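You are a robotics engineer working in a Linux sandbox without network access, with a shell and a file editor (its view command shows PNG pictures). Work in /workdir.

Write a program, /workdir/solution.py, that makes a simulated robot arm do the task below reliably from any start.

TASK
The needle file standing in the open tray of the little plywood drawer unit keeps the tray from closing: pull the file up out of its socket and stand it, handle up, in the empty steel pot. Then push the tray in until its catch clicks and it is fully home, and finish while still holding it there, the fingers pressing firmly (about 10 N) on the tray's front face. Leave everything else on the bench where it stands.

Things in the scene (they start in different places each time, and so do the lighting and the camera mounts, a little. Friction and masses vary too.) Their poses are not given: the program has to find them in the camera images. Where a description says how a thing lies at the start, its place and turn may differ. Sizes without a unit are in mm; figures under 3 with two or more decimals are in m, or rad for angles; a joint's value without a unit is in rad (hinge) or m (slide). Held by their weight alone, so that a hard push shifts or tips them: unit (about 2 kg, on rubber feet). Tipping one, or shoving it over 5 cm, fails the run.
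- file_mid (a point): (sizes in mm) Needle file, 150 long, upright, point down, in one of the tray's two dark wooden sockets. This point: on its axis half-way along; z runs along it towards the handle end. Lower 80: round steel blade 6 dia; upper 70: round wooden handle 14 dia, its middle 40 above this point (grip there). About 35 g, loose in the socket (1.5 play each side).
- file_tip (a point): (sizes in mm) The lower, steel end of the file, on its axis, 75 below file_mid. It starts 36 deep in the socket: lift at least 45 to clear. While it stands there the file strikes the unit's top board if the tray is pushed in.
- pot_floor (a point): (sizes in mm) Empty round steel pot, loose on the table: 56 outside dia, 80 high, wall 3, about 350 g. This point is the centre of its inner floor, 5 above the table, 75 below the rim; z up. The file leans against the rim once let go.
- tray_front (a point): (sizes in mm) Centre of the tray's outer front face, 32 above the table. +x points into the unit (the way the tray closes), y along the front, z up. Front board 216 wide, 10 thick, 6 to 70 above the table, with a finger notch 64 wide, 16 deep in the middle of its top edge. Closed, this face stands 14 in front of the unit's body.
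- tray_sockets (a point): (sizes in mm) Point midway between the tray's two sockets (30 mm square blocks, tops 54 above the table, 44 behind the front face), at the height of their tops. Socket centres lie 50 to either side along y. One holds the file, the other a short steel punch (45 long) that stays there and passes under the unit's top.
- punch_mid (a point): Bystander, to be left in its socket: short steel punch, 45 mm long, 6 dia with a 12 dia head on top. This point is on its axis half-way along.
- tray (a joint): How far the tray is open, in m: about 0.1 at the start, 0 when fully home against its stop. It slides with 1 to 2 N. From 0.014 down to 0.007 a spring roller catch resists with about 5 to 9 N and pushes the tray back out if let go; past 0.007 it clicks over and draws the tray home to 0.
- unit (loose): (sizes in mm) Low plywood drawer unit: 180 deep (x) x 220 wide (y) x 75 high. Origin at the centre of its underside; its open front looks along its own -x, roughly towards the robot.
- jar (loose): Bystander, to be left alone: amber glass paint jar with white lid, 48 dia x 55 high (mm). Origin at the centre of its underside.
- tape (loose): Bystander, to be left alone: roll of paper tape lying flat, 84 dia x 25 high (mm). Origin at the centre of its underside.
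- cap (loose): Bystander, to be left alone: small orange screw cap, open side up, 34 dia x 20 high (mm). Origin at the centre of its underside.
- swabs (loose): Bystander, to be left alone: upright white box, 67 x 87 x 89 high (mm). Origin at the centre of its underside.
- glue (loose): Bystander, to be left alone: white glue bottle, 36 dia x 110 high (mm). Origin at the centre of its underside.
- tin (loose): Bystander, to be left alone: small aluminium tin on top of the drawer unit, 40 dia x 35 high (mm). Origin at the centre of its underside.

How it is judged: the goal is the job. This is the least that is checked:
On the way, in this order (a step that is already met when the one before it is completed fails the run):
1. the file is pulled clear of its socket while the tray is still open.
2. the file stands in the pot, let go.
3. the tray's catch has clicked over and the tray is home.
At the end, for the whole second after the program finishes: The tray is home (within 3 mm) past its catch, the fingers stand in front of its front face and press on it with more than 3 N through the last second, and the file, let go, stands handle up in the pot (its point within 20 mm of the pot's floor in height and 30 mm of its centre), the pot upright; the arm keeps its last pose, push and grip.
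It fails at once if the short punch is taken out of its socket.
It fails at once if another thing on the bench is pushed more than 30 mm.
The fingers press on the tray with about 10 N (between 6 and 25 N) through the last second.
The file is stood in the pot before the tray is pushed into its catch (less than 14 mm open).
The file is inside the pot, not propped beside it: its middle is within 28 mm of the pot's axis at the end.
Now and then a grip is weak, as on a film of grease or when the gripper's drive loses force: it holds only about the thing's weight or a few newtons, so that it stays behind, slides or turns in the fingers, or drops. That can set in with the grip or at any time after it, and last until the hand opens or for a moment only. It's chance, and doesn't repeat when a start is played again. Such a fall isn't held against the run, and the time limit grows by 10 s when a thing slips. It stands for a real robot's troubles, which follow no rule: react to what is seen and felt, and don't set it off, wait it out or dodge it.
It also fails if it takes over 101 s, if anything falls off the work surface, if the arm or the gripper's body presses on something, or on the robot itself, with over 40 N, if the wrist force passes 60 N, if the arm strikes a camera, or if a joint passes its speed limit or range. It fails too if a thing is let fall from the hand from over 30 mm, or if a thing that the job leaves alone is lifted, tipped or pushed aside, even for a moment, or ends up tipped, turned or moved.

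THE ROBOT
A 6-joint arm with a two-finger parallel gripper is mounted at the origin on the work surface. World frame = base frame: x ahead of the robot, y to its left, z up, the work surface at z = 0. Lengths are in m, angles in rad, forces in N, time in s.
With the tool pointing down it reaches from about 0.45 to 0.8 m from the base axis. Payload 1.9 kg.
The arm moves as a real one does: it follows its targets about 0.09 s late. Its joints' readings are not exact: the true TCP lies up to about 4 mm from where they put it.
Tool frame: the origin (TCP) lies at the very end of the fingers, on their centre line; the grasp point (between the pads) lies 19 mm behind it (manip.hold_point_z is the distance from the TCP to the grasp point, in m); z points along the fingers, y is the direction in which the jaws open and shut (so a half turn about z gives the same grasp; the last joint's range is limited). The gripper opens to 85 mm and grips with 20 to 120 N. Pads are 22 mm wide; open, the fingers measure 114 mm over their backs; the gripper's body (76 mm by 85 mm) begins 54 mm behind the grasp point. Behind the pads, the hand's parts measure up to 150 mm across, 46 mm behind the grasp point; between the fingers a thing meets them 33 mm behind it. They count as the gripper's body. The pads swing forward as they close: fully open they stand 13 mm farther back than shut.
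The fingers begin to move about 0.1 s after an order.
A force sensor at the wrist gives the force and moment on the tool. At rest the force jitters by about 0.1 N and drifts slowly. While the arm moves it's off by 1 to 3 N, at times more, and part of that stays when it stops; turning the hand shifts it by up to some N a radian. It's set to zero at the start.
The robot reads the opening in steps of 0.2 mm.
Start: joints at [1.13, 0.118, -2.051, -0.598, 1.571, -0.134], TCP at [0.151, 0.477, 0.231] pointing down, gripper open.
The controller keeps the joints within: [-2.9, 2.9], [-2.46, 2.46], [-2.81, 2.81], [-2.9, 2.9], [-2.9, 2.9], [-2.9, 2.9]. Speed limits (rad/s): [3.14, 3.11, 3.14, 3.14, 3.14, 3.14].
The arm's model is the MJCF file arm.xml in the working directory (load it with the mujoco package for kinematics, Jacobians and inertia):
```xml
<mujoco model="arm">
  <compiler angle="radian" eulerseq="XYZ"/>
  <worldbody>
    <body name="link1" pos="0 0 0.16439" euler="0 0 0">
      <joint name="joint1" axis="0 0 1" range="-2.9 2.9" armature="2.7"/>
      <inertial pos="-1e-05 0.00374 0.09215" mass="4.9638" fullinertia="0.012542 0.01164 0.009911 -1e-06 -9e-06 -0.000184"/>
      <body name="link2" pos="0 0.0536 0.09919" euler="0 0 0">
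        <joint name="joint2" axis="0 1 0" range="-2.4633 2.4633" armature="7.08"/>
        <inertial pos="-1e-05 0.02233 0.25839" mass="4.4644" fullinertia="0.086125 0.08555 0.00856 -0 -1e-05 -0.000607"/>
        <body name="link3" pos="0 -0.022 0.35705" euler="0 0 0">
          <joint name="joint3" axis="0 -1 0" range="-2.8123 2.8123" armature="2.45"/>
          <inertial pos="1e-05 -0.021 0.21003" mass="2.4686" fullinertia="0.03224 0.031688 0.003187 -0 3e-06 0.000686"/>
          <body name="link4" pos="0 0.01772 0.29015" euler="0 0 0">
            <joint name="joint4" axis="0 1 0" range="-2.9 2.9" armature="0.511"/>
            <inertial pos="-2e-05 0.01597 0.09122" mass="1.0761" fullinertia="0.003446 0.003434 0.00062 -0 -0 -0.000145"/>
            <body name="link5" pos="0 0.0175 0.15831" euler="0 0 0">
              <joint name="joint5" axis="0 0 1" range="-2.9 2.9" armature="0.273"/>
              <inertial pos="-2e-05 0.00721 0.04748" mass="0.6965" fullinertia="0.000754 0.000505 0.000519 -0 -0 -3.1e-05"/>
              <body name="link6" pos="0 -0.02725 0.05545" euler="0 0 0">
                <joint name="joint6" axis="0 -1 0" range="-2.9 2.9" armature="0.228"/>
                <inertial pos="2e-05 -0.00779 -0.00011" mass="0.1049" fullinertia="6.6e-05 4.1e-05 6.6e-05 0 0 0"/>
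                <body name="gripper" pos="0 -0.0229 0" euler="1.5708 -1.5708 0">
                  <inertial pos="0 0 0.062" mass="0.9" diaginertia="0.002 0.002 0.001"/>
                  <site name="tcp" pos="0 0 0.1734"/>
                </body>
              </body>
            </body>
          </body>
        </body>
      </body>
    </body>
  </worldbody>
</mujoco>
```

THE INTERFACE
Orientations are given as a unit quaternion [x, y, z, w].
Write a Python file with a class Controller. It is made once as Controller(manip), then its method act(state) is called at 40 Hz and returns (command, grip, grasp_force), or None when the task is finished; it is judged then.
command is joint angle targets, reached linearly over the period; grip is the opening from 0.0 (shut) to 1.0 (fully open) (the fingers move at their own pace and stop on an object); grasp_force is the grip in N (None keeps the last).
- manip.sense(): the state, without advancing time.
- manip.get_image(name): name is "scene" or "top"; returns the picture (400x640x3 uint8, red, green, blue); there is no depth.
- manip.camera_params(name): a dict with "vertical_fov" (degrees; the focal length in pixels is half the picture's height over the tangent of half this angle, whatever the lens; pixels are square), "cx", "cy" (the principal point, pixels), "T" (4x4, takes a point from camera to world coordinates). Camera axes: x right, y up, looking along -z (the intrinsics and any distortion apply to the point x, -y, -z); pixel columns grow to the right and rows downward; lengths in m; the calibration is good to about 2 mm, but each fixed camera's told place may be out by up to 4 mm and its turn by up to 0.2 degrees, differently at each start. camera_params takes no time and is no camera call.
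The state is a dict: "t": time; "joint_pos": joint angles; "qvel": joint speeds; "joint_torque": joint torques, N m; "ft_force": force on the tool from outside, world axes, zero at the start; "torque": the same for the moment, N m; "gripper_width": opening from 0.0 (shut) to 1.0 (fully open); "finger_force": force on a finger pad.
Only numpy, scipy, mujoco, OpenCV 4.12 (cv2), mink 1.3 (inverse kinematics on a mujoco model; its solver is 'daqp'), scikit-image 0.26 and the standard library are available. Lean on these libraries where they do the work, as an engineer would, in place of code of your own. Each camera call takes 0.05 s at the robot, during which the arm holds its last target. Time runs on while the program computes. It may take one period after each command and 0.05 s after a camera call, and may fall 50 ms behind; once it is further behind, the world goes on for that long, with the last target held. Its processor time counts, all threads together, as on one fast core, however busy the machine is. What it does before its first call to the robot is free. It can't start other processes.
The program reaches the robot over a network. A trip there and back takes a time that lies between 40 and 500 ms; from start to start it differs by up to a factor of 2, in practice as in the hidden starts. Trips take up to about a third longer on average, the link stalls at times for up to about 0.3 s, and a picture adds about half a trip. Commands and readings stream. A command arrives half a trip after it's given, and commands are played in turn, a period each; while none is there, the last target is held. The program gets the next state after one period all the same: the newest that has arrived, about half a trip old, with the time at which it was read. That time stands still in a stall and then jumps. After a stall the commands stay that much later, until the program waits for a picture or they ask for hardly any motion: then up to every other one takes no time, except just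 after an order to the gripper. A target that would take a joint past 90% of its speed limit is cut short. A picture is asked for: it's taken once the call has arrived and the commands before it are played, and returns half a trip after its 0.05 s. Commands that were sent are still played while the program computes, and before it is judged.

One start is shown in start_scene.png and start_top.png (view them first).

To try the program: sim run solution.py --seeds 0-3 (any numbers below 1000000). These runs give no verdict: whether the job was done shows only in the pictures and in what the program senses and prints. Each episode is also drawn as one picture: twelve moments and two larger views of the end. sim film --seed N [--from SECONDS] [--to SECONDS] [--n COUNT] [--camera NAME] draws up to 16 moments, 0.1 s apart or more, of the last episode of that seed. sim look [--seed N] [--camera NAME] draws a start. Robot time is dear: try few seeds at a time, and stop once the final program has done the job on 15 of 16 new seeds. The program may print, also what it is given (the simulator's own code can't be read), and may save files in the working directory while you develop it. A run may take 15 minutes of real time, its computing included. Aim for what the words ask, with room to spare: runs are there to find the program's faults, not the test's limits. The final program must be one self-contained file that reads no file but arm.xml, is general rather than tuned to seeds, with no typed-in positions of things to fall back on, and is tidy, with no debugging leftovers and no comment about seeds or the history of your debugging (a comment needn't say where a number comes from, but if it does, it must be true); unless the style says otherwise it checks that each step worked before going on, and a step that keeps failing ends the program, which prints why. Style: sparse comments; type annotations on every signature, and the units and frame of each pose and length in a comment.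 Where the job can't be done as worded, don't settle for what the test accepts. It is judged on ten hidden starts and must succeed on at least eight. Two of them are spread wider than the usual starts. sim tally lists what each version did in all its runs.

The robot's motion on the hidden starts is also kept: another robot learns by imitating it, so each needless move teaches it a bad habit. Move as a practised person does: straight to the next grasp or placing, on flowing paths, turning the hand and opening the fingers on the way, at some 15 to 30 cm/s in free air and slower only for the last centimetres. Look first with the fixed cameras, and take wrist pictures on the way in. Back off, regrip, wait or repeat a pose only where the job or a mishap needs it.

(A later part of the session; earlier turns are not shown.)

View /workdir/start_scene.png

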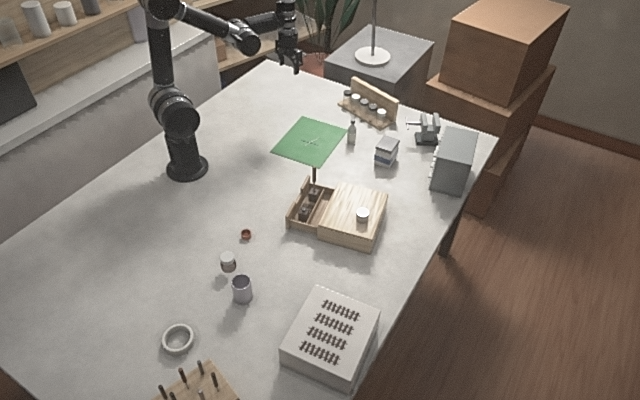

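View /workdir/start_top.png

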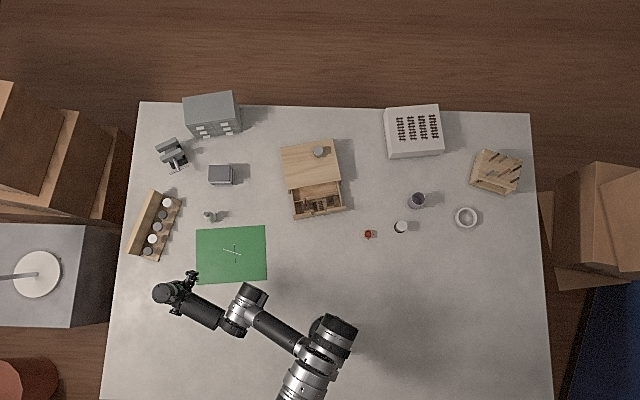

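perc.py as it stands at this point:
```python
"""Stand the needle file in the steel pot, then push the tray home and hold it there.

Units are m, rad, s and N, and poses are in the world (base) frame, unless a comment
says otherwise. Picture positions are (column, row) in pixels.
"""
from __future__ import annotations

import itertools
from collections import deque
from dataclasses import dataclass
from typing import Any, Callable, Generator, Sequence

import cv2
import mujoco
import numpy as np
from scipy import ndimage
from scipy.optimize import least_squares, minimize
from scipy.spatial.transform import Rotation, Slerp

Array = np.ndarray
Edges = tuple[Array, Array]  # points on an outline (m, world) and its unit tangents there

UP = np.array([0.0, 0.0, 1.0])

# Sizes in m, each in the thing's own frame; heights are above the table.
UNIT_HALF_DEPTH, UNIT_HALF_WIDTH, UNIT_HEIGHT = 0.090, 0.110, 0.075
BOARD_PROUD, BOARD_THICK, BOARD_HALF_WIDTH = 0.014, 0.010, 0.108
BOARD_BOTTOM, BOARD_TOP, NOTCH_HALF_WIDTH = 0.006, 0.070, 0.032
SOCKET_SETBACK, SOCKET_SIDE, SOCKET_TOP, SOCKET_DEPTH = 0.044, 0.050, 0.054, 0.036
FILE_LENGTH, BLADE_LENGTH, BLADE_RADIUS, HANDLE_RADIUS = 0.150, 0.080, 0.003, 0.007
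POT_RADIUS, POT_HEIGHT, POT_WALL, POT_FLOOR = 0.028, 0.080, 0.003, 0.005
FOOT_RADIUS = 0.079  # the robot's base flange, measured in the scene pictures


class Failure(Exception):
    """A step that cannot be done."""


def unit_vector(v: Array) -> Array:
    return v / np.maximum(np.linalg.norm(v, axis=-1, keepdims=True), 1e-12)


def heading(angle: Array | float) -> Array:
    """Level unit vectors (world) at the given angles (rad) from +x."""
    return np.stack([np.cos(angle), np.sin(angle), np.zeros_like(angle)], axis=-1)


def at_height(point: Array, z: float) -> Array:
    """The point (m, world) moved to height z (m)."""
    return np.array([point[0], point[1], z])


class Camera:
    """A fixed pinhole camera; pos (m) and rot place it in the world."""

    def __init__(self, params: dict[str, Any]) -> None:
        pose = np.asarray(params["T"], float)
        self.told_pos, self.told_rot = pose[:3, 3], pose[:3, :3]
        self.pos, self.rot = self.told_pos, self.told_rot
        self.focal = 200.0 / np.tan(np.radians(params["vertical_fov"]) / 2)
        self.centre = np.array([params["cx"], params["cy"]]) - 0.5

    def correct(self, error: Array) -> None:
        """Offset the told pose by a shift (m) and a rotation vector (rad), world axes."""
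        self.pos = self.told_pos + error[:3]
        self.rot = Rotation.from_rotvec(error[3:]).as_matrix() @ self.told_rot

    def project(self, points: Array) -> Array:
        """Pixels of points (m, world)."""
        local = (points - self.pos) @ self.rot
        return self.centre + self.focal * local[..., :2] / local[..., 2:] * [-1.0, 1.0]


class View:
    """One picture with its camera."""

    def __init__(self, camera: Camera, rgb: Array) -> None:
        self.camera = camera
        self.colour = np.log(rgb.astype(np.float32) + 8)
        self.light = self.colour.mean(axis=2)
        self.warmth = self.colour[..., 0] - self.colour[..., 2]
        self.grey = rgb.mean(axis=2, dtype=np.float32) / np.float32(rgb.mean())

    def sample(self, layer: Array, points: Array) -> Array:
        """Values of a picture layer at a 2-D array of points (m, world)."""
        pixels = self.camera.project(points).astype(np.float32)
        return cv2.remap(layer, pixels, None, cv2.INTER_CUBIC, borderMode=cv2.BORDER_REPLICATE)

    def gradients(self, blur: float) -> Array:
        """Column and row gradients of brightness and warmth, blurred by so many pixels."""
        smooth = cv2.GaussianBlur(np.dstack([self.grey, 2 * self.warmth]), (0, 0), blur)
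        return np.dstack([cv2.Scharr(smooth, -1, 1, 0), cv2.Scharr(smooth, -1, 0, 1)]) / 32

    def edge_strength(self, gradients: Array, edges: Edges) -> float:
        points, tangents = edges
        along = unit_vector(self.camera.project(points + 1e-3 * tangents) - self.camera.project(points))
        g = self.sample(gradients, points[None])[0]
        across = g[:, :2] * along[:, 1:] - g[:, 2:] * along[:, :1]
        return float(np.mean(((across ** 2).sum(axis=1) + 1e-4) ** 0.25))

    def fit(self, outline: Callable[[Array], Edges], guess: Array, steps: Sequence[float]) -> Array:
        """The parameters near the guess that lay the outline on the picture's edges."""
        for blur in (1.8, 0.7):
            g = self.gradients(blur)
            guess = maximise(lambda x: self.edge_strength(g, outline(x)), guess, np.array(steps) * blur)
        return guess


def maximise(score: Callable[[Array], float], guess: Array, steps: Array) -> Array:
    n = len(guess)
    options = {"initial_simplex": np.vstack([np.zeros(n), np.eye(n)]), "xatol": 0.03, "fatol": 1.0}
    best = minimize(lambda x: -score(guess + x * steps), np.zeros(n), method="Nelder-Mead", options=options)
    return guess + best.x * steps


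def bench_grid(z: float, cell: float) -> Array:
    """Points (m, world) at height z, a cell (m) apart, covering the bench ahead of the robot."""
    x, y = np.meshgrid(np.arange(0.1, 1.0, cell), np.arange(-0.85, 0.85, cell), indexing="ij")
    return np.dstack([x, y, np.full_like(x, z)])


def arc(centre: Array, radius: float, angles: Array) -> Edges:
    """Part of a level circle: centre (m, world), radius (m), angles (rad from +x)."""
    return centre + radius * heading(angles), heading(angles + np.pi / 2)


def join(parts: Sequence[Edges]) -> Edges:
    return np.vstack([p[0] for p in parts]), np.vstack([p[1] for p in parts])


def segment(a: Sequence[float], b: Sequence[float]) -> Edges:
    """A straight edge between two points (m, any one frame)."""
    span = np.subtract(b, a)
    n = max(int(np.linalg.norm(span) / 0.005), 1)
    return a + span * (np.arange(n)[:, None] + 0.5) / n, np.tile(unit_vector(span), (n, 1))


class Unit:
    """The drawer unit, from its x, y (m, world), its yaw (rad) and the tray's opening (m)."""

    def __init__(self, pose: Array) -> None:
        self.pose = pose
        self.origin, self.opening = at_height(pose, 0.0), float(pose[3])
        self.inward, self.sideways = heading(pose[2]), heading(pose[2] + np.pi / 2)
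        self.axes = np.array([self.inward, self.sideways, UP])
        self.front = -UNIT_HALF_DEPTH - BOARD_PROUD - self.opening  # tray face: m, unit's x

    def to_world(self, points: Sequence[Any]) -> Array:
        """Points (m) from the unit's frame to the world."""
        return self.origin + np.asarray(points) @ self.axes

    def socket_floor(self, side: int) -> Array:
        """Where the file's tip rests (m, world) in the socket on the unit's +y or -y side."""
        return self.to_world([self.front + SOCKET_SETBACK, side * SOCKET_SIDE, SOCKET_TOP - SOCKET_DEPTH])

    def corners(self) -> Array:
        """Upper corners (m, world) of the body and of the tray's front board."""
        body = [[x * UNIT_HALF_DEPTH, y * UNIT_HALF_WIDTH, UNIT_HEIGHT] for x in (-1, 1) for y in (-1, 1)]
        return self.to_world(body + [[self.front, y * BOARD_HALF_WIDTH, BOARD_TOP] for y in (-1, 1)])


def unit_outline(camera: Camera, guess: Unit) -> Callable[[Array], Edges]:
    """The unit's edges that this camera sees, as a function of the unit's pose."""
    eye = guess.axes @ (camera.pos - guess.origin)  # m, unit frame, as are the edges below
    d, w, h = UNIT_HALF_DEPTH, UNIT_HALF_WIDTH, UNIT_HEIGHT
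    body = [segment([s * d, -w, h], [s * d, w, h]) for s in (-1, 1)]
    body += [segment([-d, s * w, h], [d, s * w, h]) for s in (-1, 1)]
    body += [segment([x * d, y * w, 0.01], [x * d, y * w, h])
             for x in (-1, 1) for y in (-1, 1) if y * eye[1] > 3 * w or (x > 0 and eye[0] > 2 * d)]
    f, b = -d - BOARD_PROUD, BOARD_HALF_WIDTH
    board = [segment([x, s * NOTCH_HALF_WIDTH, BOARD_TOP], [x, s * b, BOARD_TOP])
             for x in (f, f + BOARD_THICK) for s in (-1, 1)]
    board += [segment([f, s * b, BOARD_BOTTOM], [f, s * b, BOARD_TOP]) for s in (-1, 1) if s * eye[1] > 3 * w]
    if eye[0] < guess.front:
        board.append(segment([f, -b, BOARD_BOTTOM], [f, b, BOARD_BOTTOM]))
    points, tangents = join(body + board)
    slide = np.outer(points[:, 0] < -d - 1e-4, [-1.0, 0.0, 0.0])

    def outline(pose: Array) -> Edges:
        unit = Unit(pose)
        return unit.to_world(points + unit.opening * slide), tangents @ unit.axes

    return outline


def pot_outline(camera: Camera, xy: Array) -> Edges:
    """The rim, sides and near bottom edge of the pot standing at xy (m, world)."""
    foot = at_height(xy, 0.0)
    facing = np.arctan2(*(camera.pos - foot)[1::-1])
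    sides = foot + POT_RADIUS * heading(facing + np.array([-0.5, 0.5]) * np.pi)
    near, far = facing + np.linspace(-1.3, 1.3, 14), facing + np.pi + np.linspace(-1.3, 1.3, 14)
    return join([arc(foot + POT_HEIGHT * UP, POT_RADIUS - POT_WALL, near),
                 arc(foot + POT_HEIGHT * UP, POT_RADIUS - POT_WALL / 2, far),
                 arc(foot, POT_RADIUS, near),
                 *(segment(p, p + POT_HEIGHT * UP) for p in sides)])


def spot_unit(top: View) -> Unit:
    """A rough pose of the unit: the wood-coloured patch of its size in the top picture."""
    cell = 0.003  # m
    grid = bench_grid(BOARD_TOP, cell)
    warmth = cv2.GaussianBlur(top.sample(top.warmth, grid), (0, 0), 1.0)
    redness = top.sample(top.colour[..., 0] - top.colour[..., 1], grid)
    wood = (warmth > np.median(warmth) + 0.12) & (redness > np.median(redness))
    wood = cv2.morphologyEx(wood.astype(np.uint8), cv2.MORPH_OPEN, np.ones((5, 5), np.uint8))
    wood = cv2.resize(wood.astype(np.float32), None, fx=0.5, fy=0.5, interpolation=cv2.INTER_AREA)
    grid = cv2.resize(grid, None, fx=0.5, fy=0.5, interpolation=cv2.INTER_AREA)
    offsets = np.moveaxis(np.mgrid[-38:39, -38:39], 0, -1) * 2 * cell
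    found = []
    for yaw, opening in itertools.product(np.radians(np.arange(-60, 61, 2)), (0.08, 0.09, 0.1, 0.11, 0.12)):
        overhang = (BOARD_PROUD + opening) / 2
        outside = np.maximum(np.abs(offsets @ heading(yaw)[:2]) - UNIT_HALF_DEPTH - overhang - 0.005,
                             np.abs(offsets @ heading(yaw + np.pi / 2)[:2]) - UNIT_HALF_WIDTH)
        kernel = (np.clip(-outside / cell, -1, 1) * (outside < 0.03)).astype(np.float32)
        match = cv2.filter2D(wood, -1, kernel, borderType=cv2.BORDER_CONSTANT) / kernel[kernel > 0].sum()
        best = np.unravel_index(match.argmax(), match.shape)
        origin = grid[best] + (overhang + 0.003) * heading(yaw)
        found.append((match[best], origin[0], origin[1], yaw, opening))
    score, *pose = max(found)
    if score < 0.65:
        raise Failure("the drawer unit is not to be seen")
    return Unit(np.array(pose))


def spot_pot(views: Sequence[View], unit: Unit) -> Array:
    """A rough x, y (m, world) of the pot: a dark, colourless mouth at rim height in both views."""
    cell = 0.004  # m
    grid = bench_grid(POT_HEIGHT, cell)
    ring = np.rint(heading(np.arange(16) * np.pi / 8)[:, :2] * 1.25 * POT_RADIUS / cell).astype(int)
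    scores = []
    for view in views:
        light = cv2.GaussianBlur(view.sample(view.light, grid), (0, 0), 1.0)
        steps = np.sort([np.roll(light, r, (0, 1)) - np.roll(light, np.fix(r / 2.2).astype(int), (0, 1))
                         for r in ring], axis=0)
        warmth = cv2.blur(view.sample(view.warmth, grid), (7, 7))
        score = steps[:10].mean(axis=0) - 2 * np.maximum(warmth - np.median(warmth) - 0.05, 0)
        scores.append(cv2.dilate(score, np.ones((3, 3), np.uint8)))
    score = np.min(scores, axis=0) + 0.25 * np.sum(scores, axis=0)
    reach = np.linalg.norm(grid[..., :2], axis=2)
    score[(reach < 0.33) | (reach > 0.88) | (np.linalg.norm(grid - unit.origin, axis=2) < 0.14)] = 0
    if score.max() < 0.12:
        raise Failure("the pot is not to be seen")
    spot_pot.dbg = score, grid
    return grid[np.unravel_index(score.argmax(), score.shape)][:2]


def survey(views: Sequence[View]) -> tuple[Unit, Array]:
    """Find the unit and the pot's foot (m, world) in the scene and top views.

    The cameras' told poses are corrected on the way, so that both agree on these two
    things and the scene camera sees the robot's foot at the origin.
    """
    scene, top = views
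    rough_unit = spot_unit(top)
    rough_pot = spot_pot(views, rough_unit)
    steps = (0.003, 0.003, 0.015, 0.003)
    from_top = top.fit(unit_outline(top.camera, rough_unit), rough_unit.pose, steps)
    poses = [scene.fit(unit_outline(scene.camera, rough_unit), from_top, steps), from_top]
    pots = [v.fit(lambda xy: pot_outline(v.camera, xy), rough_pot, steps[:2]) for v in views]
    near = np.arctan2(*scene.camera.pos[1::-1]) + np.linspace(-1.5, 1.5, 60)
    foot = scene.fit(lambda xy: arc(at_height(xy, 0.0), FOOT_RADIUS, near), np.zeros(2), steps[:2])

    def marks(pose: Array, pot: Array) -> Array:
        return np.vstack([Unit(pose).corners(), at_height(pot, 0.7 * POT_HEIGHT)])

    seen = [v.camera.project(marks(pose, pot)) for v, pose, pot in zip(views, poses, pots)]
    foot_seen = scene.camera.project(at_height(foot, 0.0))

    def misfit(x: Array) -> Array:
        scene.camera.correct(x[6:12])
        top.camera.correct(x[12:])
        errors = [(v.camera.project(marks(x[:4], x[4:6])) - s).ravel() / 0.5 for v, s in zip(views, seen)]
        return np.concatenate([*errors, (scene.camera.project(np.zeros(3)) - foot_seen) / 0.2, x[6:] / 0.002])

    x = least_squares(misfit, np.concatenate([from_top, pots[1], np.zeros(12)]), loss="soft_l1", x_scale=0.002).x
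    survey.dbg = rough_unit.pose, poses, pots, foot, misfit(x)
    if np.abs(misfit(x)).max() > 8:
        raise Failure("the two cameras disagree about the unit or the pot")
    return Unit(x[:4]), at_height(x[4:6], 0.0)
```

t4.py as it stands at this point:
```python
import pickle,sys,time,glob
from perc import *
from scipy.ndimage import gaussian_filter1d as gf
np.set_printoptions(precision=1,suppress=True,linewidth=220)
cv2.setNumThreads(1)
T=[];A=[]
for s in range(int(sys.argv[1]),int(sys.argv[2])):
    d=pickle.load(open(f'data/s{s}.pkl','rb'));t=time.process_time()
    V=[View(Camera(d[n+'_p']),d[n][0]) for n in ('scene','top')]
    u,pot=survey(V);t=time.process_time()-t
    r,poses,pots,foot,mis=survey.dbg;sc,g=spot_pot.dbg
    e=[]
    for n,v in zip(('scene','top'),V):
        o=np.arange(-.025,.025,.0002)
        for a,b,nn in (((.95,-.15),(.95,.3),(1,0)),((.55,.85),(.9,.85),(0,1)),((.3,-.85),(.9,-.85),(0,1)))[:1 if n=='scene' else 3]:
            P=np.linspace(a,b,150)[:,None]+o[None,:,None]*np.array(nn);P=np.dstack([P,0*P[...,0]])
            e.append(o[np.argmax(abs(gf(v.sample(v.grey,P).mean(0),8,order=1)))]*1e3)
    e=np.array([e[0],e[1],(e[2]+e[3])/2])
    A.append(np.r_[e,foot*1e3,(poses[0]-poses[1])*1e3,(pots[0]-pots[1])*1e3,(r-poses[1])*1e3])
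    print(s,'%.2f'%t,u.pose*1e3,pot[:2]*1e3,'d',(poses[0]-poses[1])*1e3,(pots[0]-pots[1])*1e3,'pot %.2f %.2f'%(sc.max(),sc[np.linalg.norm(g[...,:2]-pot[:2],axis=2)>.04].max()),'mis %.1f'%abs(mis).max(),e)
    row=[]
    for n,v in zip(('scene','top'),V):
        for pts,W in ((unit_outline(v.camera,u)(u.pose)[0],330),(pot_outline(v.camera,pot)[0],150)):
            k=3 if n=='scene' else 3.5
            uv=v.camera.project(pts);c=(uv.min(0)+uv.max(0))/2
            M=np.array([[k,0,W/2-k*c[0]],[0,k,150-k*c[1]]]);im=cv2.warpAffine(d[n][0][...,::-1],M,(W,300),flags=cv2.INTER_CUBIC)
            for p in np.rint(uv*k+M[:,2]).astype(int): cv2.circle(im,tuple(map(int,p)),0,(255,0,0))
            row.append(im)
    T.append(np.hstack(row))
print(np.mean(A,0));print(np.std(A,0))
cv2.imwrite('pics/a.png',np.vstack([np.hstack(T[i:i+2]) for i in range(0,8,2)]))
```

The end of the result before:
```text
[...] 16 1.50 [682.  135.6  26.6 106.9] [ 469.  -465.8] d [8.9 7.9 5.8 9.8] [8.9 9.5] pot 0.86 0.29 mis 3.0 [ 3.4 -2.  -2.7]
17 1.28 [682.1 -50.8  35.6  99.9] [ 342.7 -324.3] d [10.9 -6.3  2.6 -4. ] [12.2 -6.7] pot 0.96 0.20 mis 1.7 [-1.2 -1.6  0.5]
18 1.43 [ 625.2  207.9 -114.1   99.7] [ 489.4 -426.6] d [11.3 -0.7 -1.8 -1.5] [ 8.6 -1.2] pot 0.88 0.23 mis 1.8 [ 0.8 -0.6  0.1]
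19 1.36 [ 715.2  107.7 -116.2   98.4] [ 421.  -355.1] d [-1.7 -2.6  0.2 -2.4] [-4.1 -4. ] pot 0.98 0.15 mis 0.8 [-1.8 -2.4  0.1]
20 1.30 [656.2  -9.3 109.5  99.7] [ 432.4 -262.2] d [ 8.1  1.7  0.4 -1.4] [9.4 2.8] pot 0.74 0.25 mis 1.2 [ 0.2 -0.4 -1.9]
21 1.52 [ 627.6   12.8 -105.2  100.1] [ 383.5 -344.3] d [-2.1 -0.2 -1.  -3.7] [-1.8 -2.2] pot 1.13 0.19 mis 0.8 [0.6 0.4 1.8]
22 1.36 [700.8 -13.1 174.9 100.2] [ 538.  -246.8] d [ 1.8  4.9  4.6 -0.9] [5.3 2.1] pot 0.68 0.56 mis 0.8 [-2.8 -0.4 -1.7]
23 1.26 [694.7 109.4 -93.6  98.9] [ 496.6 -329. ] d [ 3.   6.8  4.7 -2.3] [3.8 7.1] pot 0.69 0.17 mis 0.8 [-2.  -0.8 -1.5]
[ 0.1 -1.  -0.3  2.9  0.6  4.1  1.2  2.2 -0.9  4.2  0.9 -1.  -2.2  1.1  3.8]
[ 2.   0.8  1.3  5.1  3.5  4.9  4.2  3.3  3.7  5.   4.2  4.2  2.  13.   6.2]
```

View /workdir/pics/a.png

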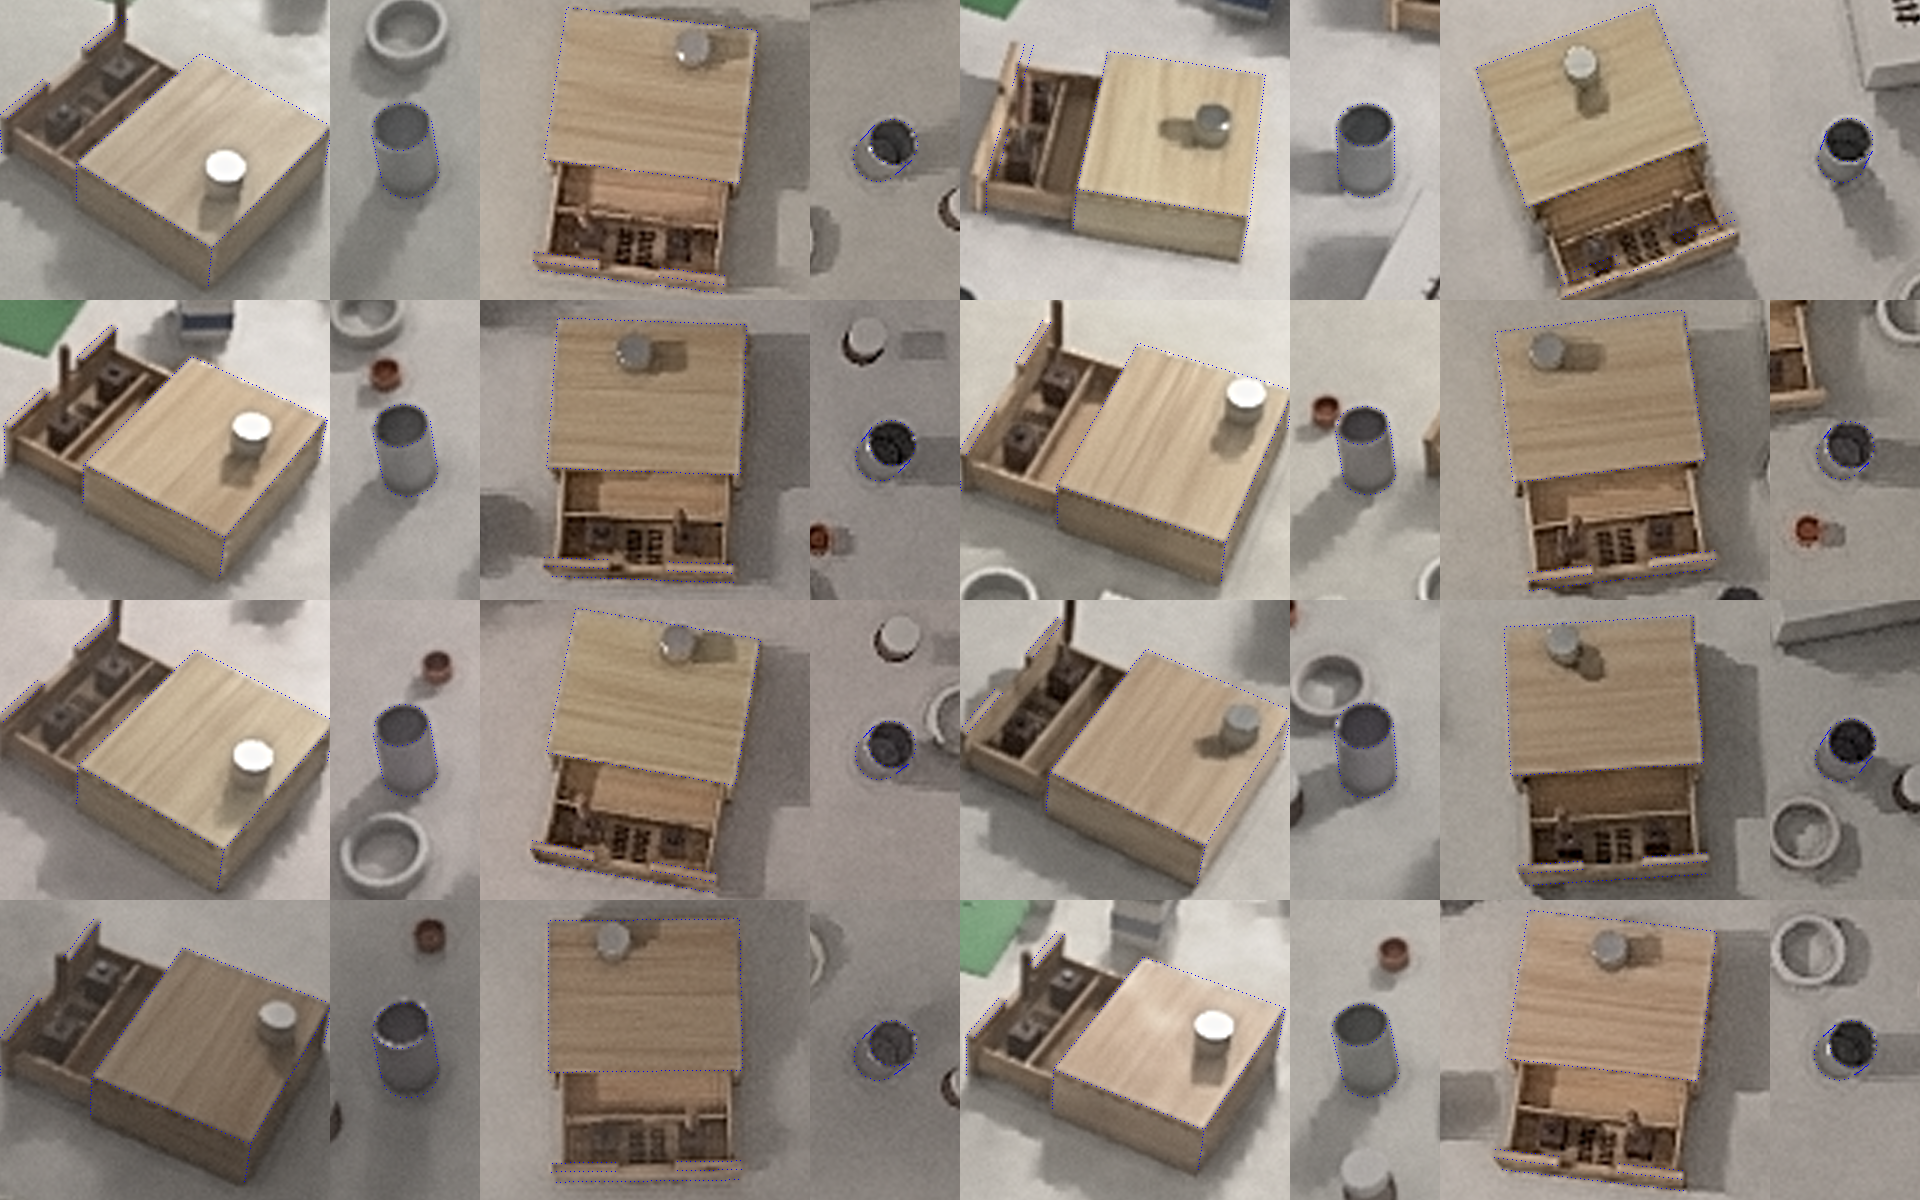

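```bash
cd /workdir; python - <<'E'
s=open('perc.py').read()
def rep(a,b):
    global s
    assert s.count(a)==1,a
    s=s.replace(a,b)
rep("FILE_LENGTH, BLADE","SOCKET_HALF, USUAL_OPENING = 0.015, 0.100\nFILE_LENGTH, BLADE")
rep("""    for yaw, opening in itertools.product(np.radians(np.arange(-60, 61, 2)), (0.08, 0.09, 0.1, 0.11, 0.12)):
        overhang = (BOARD_PROUD + opening) / 2
""","""    for yaw in np.radians(np.arange(-60, 61, 2)):
""")
rep("    found = []\n","    overhang = (BOARD_PROUD + USUAL_OPENING) / 2\n    found = []\n")
rep("yaw, opening))","yaw, USUAL_OPENING))")
rep('''of the body and of the tray's front board."""
        body = [[x * UNIT_HALF_DEPTH, y * UNIT_HALF_WIDTH, UNIT_HEIGHT] for x in (-1, 1) for y in (-1, 1)]
        return self.to_world(body + [[self.front, y * BOARD_HALF_WIDTH, BOARD_TOP] for y in (-1, 1)])
''','''of the body."""
        return self.to_world([[x * UNIT_HALF_DEPTH, y * UNIT_HALF_WIDTH, UNIT_HEIGHT]
                              for x in (-1, 1) for y in (-1, 1)])
''')
rep("""np.float32(rgb.mean())
""","""np.float32(rgb.mean())
        self.coarse, self.fine = self.gradients(1.8), self.gradients(0.7)
""")
rep("""        for blur in (1.8, 0.7):
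            g = self.gradients(blur)
            guess = maximise(lambda x: self.edge_strength(g, outline(x)), guess, np.array(steps) * blur)
""","""        for g, stride in ((self.coarse, 1.8), (self.fine, 0.7)):
            guess = maximise(lambda x: self.edge_strength(g, outline(x)), guess, np.array(steps) * stride)
""")
rep("""    if score.max() < 0.12:
        raise Failure("the pot is not to be seen")
    spot_pot.dbg = score, grid
    return grid[np.unravel_index(score.argmax(), score.shape)][:2]
""",'''    peaks = (score == ndimage.maximum_filter(score, 15)) & (score > max(0.25, 0.5 * score.max()))
    if not peaks.any():
        raise Failure("the pot is not to be seen")
    spot_pot.dbg = score, grid

    def roundness(xy: Array) -> float:
        """How much more the edges near the pot's outline run along it than across it."""
        total = 0.0
        for v in views:
            points, tangents = pot_outline(v.camera, v.fit(lambda p: pot_outline(v.camera, p), xy, (0.002, 0.002)))
            crosswise = np.cross(tangents, points - v.camera.pos)
            total += v.edge_strength(v.fine, (points, tangents)) / v.edge_strength(v.fine, (points, crosswise))
        print(xy*1e3,total)
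        return total

    return max(grid[peaks][:, :2], key=roundness)


def tray_opening(views: Sequence[View], unit: Unit) -> float:
    """How far the tray is open (m): where its board's edges and the end of the wood lie."""
    outlines = [unit_outline(v.camera, unit) for v in views]
    top = views[1]

    def score(opening: float) -> float:
        trial = Unit(np.append(unit.pose[:3], opening))
        rows = [[[trial.front + dx, y, BOARD_BOTTOM] for y in np.linspace(-0.09, 0.09, 30)] for dx in (-0.006, 0.006)]
        table, wood = np.median(top.sample(top.warmth, trial.to_world(rows)), axis=1)
        return min(wood - table, 0.15) - table + sum(v.edge_strength(v.fine, outline(trial.pose))
                                                     for v, outline in zip(views, outlines))

    return max(np.arange(0.05, 0.135, 0.0005), key=score)
''')
rep("marks(x[:4], x[4:6])","marks(np.append(x[:3], 0), x[3:5])")
rep("x[6:12]","x[5:11]");rep("x[12:]","x[11:]");rep("x[6:] /","x[5:] /");rep("[from_top, pots[1]","[from_top[:3], pots[1]")
rep("    return Unit(x[:4]), at_height(x[4:6], 0.0)","    opening = tray_opening(views, Unit(np.append(x[:3], USUAL_OPENING)))\n    return Unit(np.append(x[:3], opening)), at_height(x[3:5], 0.0)")
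open('perc.py','w').write(s)
E
python t4.py 0 24
cat > t5.py <<'E'
import pickle,sys
from perc import *
T=[]
for s in range(24):
    d=pickle.load(open(f'data/s{s}.pkl','rb'))
    V=[View(Camera(d[n+'_p']),d[n][0]) for n in ('scene','top')]
    u,pot=survey(V);row=[]
    for side in (1,-1):
        b=u.socket_floor(side);col=[]
        for v,n,dz in zip(V,('scene','top'),(.0008,.003)):
            l=unit_vector(np.cross(UP,v.camera.pos-b))
            z,a=np.meshgrid(np.arange(.19 if n=='scene' else .25,0,-dz),np.arange(-.035,.035,.0005),indexing='ij')
            im=v.sample(d[n][0],b+a[...,None]*l+z[...,None]*UP)[...,::-1].copy()
            im[::8,70]=(255,0,0);im[np.argmin(abs(z[:,0]-.15)),::6]=(255,0,0);im[np.argmin(abs(z[:,0]-.08)),::6]=(255,0,0)
            col.append(im)
        row.append(np.vstack(col))
    T.append(np.pad(np.hstack(row),((5,5),(10,10),(0,0))))
cv2.imwrite('pics/a.png',np.vstack([np.hstack(T[i:i+6]) for i in range(0,24,6)]))
E
python t5.py >/dev/null
```

View /workdir/pics/a.png

```text
[ 540. -370.] 5.039875132975606
[ 540. -366.] 5.0313479442525875
[ 544. -370.] 5.029075973925332
[ 544. -366.] 5.032365298569607
0 0.84 [ 647.8   56.2 -144.1  101. ] [ 542.  -369.5] d [-4.7  4.3 -2.6 -1.5] [-5.1  3.5] pot 0.68 0.21 mis 0.9 [ 0.4 -1.  -0.2]
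[ 632. -194.] 5.50134984916947
[ 632. -190.] 5.504663448095132
[ 636. -194.] 5.498841729405186
[ 636. -190.] 5.498288354030674
1 0.88 [713.4 137.2 330.1 101. ] [ 634.1 -197.6] d [ 7.8 -6.7  1.6 -9. ] [ 8.1 -6.8] pot 1.25 0.20 mis 1.3 [ 3.8 -2.6  2.2]
[ 504. -270.] 5.32790175090839
[ 508. -270.] 5.32637911708289
2 0.70 [ 689.9  168.8 -104.1   99.5] [ 502.5 -272.7] d [-3.4  4.9  0.1 -1.9] [-3.9  4.1] pot 1.11 0.23 mis 1.1 [-1.2 -1.2 -0.2]
[ 440. -186.] 5.062198621952187
[ 440. -182.] 5.081463180529385
3 0.60 [682.4 -22.9 142.9 102. ] [ 438.3 -182.8] d [ 2.3  2.5  5.1 -2. ] [1.9 1.6] pot 0.93 0.17 mis 0.9 [-1.  -2.2 -0.9]
[ 444. -266.] 5.448566884248698
[ 444. -262.] 5.446796052628915
[ 448. -266.] 5.451019097869129
[ 448. -262.] 5.444686524104389
[ 452. -266.] 5.440225977075526
[ 452. -262.] 5.450997064878903
4 0.87 [ 725.4   76.  -111.8  100.5] [ 449.7 -261.7] d [ 2.2  6.2  2.6 -1.2] [3.4 5.5] pot 0.91 0.19 mis 1.1 [-1.4 -2.6  0.7]
[ 572. -302.] 5.636191405540594
[ 572. -298.] 5.651330101230863
[ 576. -302.] 5.627378503451296
[ 576. -298.] 5.622962379598672
5 0.86 [751.3  88.3  -9.4 101. ] [ 575.3 -297.3] d [ 2.9 -0.1  6.9 -0.6] [ 4.7 -1.5] pot 0.99 0.35 mis 0.8 [ 4.  -0.6 -0.1]
[ 512. -338.] 4.4431883415047615
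[ 516. -338.] 4.429297548701441
[ 520. -338.] 4.4399798387510945
6 0.80 [711.6  61.9  34.5 102. ] [ 518.4 -339.3] d [ 5.7  4.1  4.2 -1.6] [7.8 1.7] pot 0.67 0.32 mis 0.8 [-1.4 -0.4 -1. ]
[ 456. -294.] 5.825585191949772
[ 460. -294.] 5.846072860379794
7 0.76 [697.  204.  -33.5 100.5] [ 458.1 -294.5] d [ 2.8  3.7 -5.3 -2. ] [1.7 5.2] pot 1.05 0.22 mis 0.5 [-1.  -1.4 -0.9]
[ 432. -370.] 5.2707187784721405
[ 432. -366.] 5.275291933564329
8 0.76 [697.2 197.6 246.9 102.5] [ 428.6 -366.9] d [13.  -3.7  6.1  9.2] [10.4 -0.8] pot 0.80 0.20 mis 2.1 [-1.2  1.6 -1.6]
[ 472. -438.] 5.092447902240624
9 0.68 [711.5  -3.3 238.6 102. ] [ 473.1 -441. ] d [-2.9  4.   3.6  0.5] [-2.8  4.3] pot 0.95 0.25 mis 0.6 [-0.  -1.2 -0.2]
[ 528. -482.] 5.2618507589792145
[ 528. -478.] 5.264164092596218
[ 532. -482.] 5.266369612321331
[ 532. -478.] 5.254251618756388
10 0.85 [740.   55.8 -74.2 100.5] [ 527.9 -483.5] d [ 7.   5.   6.  -2.4] [8.5 3.5] pot 0.78 0.19 mis 1.6 [-1.4 -2.6  1.1]
[ 396. -214.] 5.098897916369257
[ 396. -210.] 5.079167494521803
[ 396. -206.] 5.097830954270449
[ 400. -214.] 5.096047999340227
[ 400. -210.] 5.099116270424323
[ 400. -206.] 5.099270054188072
[ 404. -214.] 5.084133480955613
[ 404. -210.] 5.088553417407294
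[ 404. -206.] 5.087491204410579
11 1.10 [ 645.9   10.3 -133.8  102. ] [ 403.4 -207.2] d [ 4.  -1.5  3.  -2.7] [ 3.8 -1.7] pot 0.86 0.22 mis 1.3 [-0.8 -2.8 -0.9]
[ 568. -158.] 4.580631206894134
[ 568. -154.] 4.600969416034718
[ 568. -150.] 4.578375322998806
[ 572. -158.] 4.6010877565779085
[ 572. -154.] 4.576930991996038
[ 572. -150.] 4.550988237494247
12 0.94 [650.  123.2 -71.6 102.5] [ 567.6 -154.5] d [10.2 -6.2 -4.1  2. ] [ 8.8 -5.9] pot 0.77 0.26 mis 2.0 [3.4 0.6 0.7]
[ 432. -378.] 4.520152480658686
[ 432. -374.] 4.4944817119083655
13 0.74 [693.6 180.1 -21.8 102. ] [ 429.9 -374.8] d [ 0.2 -1.   5.4 -2. ] [-0.4 -0.9] pot 0.82 0.25 mis 0.7 [-0.2 -1.2 -0.9]
[ 412. -314.] 5.309429031394641
[ 412. -310.] 5.302752169938422
[ 416. -314.] 5.313345476118472
[ 416. -310.] 5.310164281425216
14 0.70 [729.2 -21.3 282.1 103. ] [ 413.9 -313.7] d [4.1 2.  1.6 0.3] [3.4 3.2] pot 0.89 0.26 mis 0.7 [-0.  -1.8  1.4]
[ 420. -342.] 4.981890850043623
[ 420. -338.] 4.990959584135198
[ 424. -342.] 4.990599153712781
[ 424. -338.] 4.9741341945810795
[ 428. -342.] 4.971345465884555
[ 428. -338.] 4.964407064688457
15 0.93 [ 664.3  108.2 -128.6  101.5] [ 421.7 -343.2] d [ 7.4 -0.4 -0.8 -1.6] [ 7.8 -0. ] pot 0.79 0.20 mis 0.9 [ 3.4 -1.4  0.3]
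[ 468. -462.] 4.835714148793107
[ 472. -462.] 4.848458919369579
16 0.74 [682.4 136.1  26.4 108. ] [ 469.5 -465.6] d [8.9 7.9 5.8 9.8] [8.8 9.4] pot 0.86 0.29 mis 1.1 [ 3.4 -0.6 -1.9]
[ 340. -322.] 6.118115240927308
17 0.55 [681.8 -50.9  36.1 100.5] [ 342.3 -324.3] d [10.9 -6.3  2.6 -4. ] [12.2 -6.7] pot 0.96 0.20 mis 1.5 [-1.4 -2.6  0.5]
[ 488. -426.] 4.7831664122836
[ 488. -422.] 4.777597225172177
[ 492. -426.] 4.784239007212145
[ 492. -422.] 4.796697326927507
18 0.67 [ 625.1  207.8 -113.7  100.5] [ 489.3 -426.6] d [11.3 -0.7 -1.8 -1.5] [ 8.4 -1.1] pot 0.88 0.23 mis 1.7 [ 0.8 -1.   0.1]
[ 420. -354.] 4.804012237574445
[ 420. -350.] 4.810731646948467
[ 420. -346.] 4.802691079892838
19 0.63 [ 714.9  107.6 -115.8   99.5] [ 420.9 -355.2] d [-1.7 -2.6  0.2 -2.4] [-4.4 -3.9] pot 0.98 0.15 mis 0.8 [-1.8 -3.2  0.1]
[ 432. -266.] 4.9855402771156205
[ 432. -262.] 5.001090293845127
[ 436. -266.] 4.983623094371389
[ 436. -262.] 4.996812079877307
[ 440. -266.] 4.992325599742568
[ 440. -262.] 4.985975753990575
20 0.75 [656.2  -9.4 109.7 100.5] [ 432.3 -262.1] d [ 8.1  1.7  0.4 -1.4] [9.6 2.9] pot 0.74 0.25 mis 1.2 [ 0.2 -0.6 -2.2]
[ 380. -342.] 5.945975744066352
[ 380. -338.] 5.943187301222764
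[ 384. -342.] 5.941937111764662
[ 384. -338.] 5.951985859164358
21 0.66 [ 627.3   12.6 -104.9  101. ] [ 383.1 -344.3] d [-2.1 -0.2 -1.  -3.7] [-1.7 -2.3] pot 1.13 0.19 mis 0.8 [ 0.6 -0.6  1.6]
[304. 698.] 2.6326124140887197
[448. 654.] 2.5251074580308206
[ 532. -242.] 4.146926057782103
[ 536. -242.] 4.129995283014837
22 0.68 [700.7 -13.2 174.7 100.5] [ 537.9 -246.8] d [ 1.7  5.   4.1 -0.9] [5.3 2.1] pot 0.68 0.56 mis 0.9 [-2.8 -0.8 -1.6]
[ 492. -330.] 4.922019582454775
[ 496. -330.] 4.9231084020679745
23 0.60 [694.5 109.3 -93.2 100. ] [ 496.4 -328.9] d [ 2.9  6.9  4.7 -2.2] [3.8 7.3] pot 0.69 0.17 mis 0.9 [-2.  -1.4 -1.3]
[ 0.1 -1.3 -0.2  2.9  0.6  4.1  1.2  2.  -1.   4.2  0.9 -2.9 -2.3  0.9  0.4]
[ 2.   1.1  1.1  5.1  3.5  4.9  4.2  3.3  3.7  5.   4.2  3.4  1.8 12.9  3.1]
```

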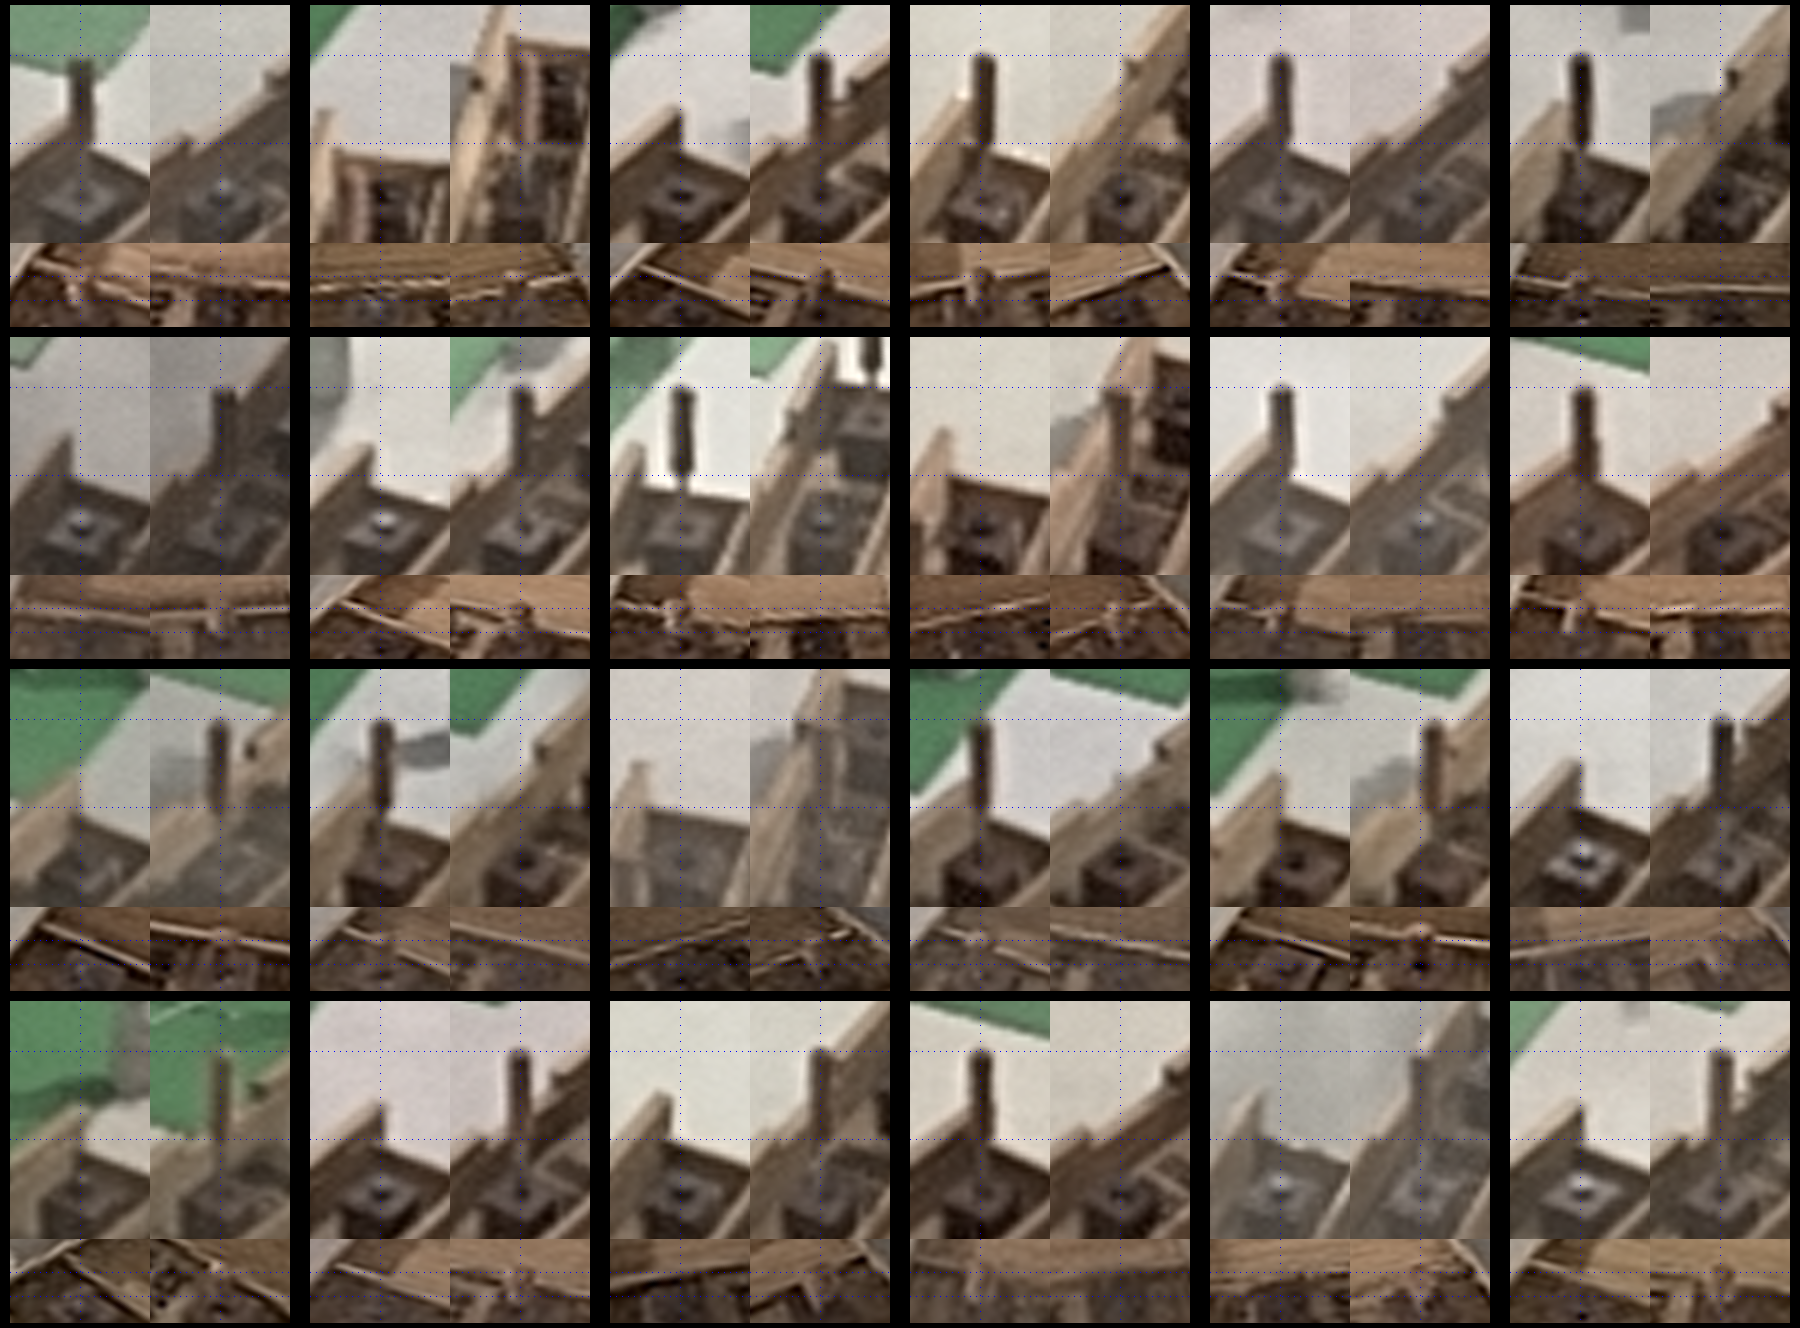

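```bash
cd /workdir; cat > ed.py <<'E'
class F:
    def __init__(s,p): s.p=p; s.s=open(p).read()
    def rep(s,a,b):
        assert s.s.count(a)==1,(s.s.count(a),a)
        s.s=s.s.replace(a,b); open(s.p,'w').write(s.s)
    def between(s,a,b,new):
        i=s.s.index(a); j=s.s.index(b,i) if b else len(s.s)
        s.s=s.s[:i]+new+s.s[j:]; open(s.p,'w').write(s.s)
E
python - <<'E'
from ed import F
f=F('perc.py')
f.rep("        print(xy*1e3,total)\n","")
f.rep("score = np.min(scores, axis=0) + 0.25 * np.sum(scores, axis=0)","score = cv2.GaussianBlur(np.min(scores, axis=0) + 0.25 * np.sum(scores, axis=0), (0, 0), 0.7)")
f.between("def tray_opening","def survey",'''def tray_opening(views: Sequence[View], unit: Unit) -> float:
    """How far the tray is open (m): the best fit of its board's edges near where the wood begins."""
    openings = np.arange(0.135, 0.04, -0.0005)
    trials = [Unit(np.append(unit.pose[:3], opening)) for opening in openings]
    across = np.outer([-1, 1], np.linspace(0.04, 0.1, 12)).ravel()
    score = np.zeros(len(trials))
    for view in views:
        sees_face = (view.camera.pos - unit.origin) @ unit.inward < unit.front
        border = unit.to_world([[unit.front, y, BOARD_BOTTOM if sees_face else BOARD_TOP] for y in across])
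        borders = border - (openings - unit.opening)[:, None, None] * unit.inward
        warmth = np.median(view.sample(view.warmth, borders), axis=1)
        bench = np.median(view.sample(view.warmth, bench_grid(0.0, 0.02)))
        wood_begins = openings[np.argmax(warmth > bench + 0.12)]
        outline = unit_outline(view.camera, unit)
        score += [view.edge_strength(view.fine, outline(t.pose)) for t in trials]
        score -= 4 * np.clip(np.abs(openings - wood_begins), 0.002, 0.02)
        tray_opening.dbg.append(wood_begins*1e3)
    return float(openings[score.argmax()])


''')
open('perc.py','a').write('''

def across_axis(view: View, tip: Array, axis: Array, stations: Array, offsets: Sequence[float]) -> Array:
    """Points (m, world) at stations (m) up a file's axis and offsets (m) across the line of sight."""
    side = unit_vector(np.cross(axis, view.camera.pos - tip))
    return tip + stations[:, None, None] * axis + np.array(offsets)[:, None] * side


def loaded_socket(scene: View, unit: Unit) -> int:
    """The side (+1 or -1 along the unit's y) of the socket that holds the file.

    Only a handle in the socket farther from the camera stands out against the bench.
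    """
    far = -int(np.sign((scene.camera.pos - unit.origin) @ unit.sideways))
    points = across_axis(scene, unit.socket_floor(far), UP, np.linspace(0.11, 0.145, 12), np.arange(-10, 11) * 0.002)
    redness = scene.sample(scene.colour[..., 0] - scene.light, points)
    darkness = -scene.sample(scene.light, points)
    ridges = [np.median(v[:, 7:-7] - np.maximum(v[:, :-14], v[:, 14:]), axis=0) for v in (8 * redness, darkness)]
    loaded_socket.dbg = np.max(ridges, axis=1)
    return far if np.min(ridges, axis=0).max() > 0.15 else -far
''')
f=F('t4.py')
f.rep("u,pot=survey(V);","tray_opening.dbg=[];u,pot=survey(V);sd=loaded_socket(V[0],u);")
f.between("    print(s,'%","    row=[]","    print(s,'%.2f'%t,u.pose*1e3,pot[:2]*1e3,np.array(tray_opening.dbg),'pot %.2f'%sc.max(),'mis %.1f'%abs(mis).max(),e,sd,loaded_socket.dbg*100)\n")
E
python t4.py 0 24
```

```text
0 0.71 [ 647.9   56.2 -144.2  100. ] [ 542.1 -369.6] [ 95.5 100.5] pot 0.68 mis 0.9 [ 0.4 -1.  -0.3] 1 [ 92.  123.8]
1 0.75 [713.4 137.2 330.1 100. ] [ 634.2 -197.5] [101.  103.5] pot 1.24 mis 1.3 [ 3.8 -2.6  2.2] -1 [-0.1 -0.2]
2 0.67 [ 689.9  168.8 -104.1   98.5] [ 502.5 -272.7] [ 96.5 100.5] pot 1.10 mis 1.1 [-1.2 -1.2 -0.2] -1 [0.2 0.5]
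3 0.69 [682.4 -22.9 142.9 100.5] [ 438.3 -182.8] [ 98. 105.] pot 0.91 mis 0.9 [-1.  -2.2 -0.9] 1 [174.4 142.6]
4 0.55 [ 725.4   76.  -111.8   99.5] [ 449.7 -261.7] [ 95.5 100.5] pot 0.90 mis 1.1 [-1.4 -2.6  0.7] 1 [112.7 128.3]
5 0.68 [751.3  88.3  -9.4 100. ] [ 575.2 -297.2] [ 98.5 103.5] pot 0.99 mis 0.8 [ 4.  -0.6 -0.1] 1 [233.5 198.8]
6 0.55 [711.3  62.8  34.6  98. ] [ 516.6 -336.2] [ 93.5 100. ] pot 0.65 mis 1.2 [-1.4 -1.   0.8] -1 [-0.7 -0.9]
7 0.54 [697.  204.  -33.5 100. ] [ 458.1 -294.4] [ 94. 101.] pot 1.04 mis 0.5 [-1.  -1.4 -1.1] -1 [ 0.6 -1.3]
8 0.56 [697.2 197.6 246.9 101. ] [ 428.7 -367. ] [ 96.5 100.5] pot 0.80 mis 2.1 [-1.2  1.4 -1.7] 1 [ 95.4 128.3]
9 0.54 [711.5  -3.3 238.6 100. ] [ 473.1 -441. ] [100.  104.5] pot 0.94 mis 0.6 [-0.  -1.2 -0.2] -1 [-2.4  0.1]
10 0.54 [740.   55.8 -74.2  99.5] [ 527.9 -483.5] [ 95.5 100.5] pot 0.77 mis 1.6 [-1.4 -2.6  1.1] 1 [ 87.2 117.6]
11 0.54 [ 645.9   10.3 -133.8  100.5] [ 403.6 -207.2] [ 97.5 103. ] pot 0.86 mis 1.3 [-0.8 -2.8 -0.9] 1 [201.2 153.1]
12 0.56 [650.  123.1 -71.6 102. ] [ 567.7 -154.7] [100.5 104.5] pot 0.76 mis 2.0 [3.4 0.6 0.5] -1 [-37.1   0.5]
13 0.54 [693.6 180.1 -21.8 100.5] [ 430.  -374.9] [ 98.5 103. ] pot 0.81 mis 0.7 [-0.2 -1.2 -0.9] 1 [121.   75.1]
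14 0.55 [729.2 -21.4 282.1 100.5] [ 414.  -313.8] [ 99.  104.5] pot 0.88 mis 0.7 [-0.  -1.8  1.3] -1 [-0.5 -0.2]
15 0.56 [ 664.3  108.2 -128.6  100. ] [ 421.7 -343.3] [ 98. 102.] pot 0.79 mis 0.9 [ 3.4 -1.4  0.2] 1 [164.1  99.1]
16 0.55 [682.5 136.   26.4 100.5] [ 469.6 -465.6] [ 99.5 104. ] pot 0.84 mis 1.0 [ 3.4 -0.6 -2. ] -1 [-0.4 -0.9]
17 0.55 [681.8 -50.9  36.1  98.5] [ 342.3 -324.3] [95.  96.5] pot 0.95 mis 1.5 [-1.4 -2.6  0.5] -1 [5.4 1.1]
18 0.55 [ 625.1  207.8 -113.7  100. ] [ 489.3 -426.6] [ 93.5 102.5] pot 0.87 mis 1.7 [ 0.8 -1.   0.1] -1 [-20.3   7.1]
19 0.54 [ 714.9  107.6 -115.8   99. ] [ 420.9 -355.2] [ 94.5 100. ] pot 0.97 mis 0.8 [-1.8 -3.2  0.1] -1 [1.1 0.8]
20 0.55 [656.1  -9.4 109.8 100. ] [ 432.3 -262.2] [ 97.5 103. ] pot 0.74 mis 1.2 [ 0.2 -0.6 -2. ] -1 [2.5 0.4]
21 0.53 [ 627.3   12.6 -104.9   99.5] [ 383.1 -344.3] [96. 98.] pot 1.13 mis 0.8 [ 0.6 -0.6  1.6] 1 [208.  164.1]
22 0.62 [700.7 -13.2 174.7  91. ] [ 537.9 -246.8] [ 91.5 100. ] pot 0.67 mis 0.9 [-2.8 -0.8 -1.6] -1 [-0.7  0.1]
23 0.55 [694.5 109.3 -93.2  99. ] [ 496.4 -329. ] [91.  99.5] pot 0.69 mis 0.8 [-2.  -1.4 -1.4] -1 [0.6 0.8]
[ 0.1 -1.4 -0.2  2.9  0.6  4.1  1.2  2.  -1.   4.1  1.1 -2.9 -2.3  0.9  0.4]
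[ 2.   1.1  1.1  5.1  3.5  4.9  4.2  3.3  3.7  4.9  4.3  3.4  1.8 12.9  3.1]
```

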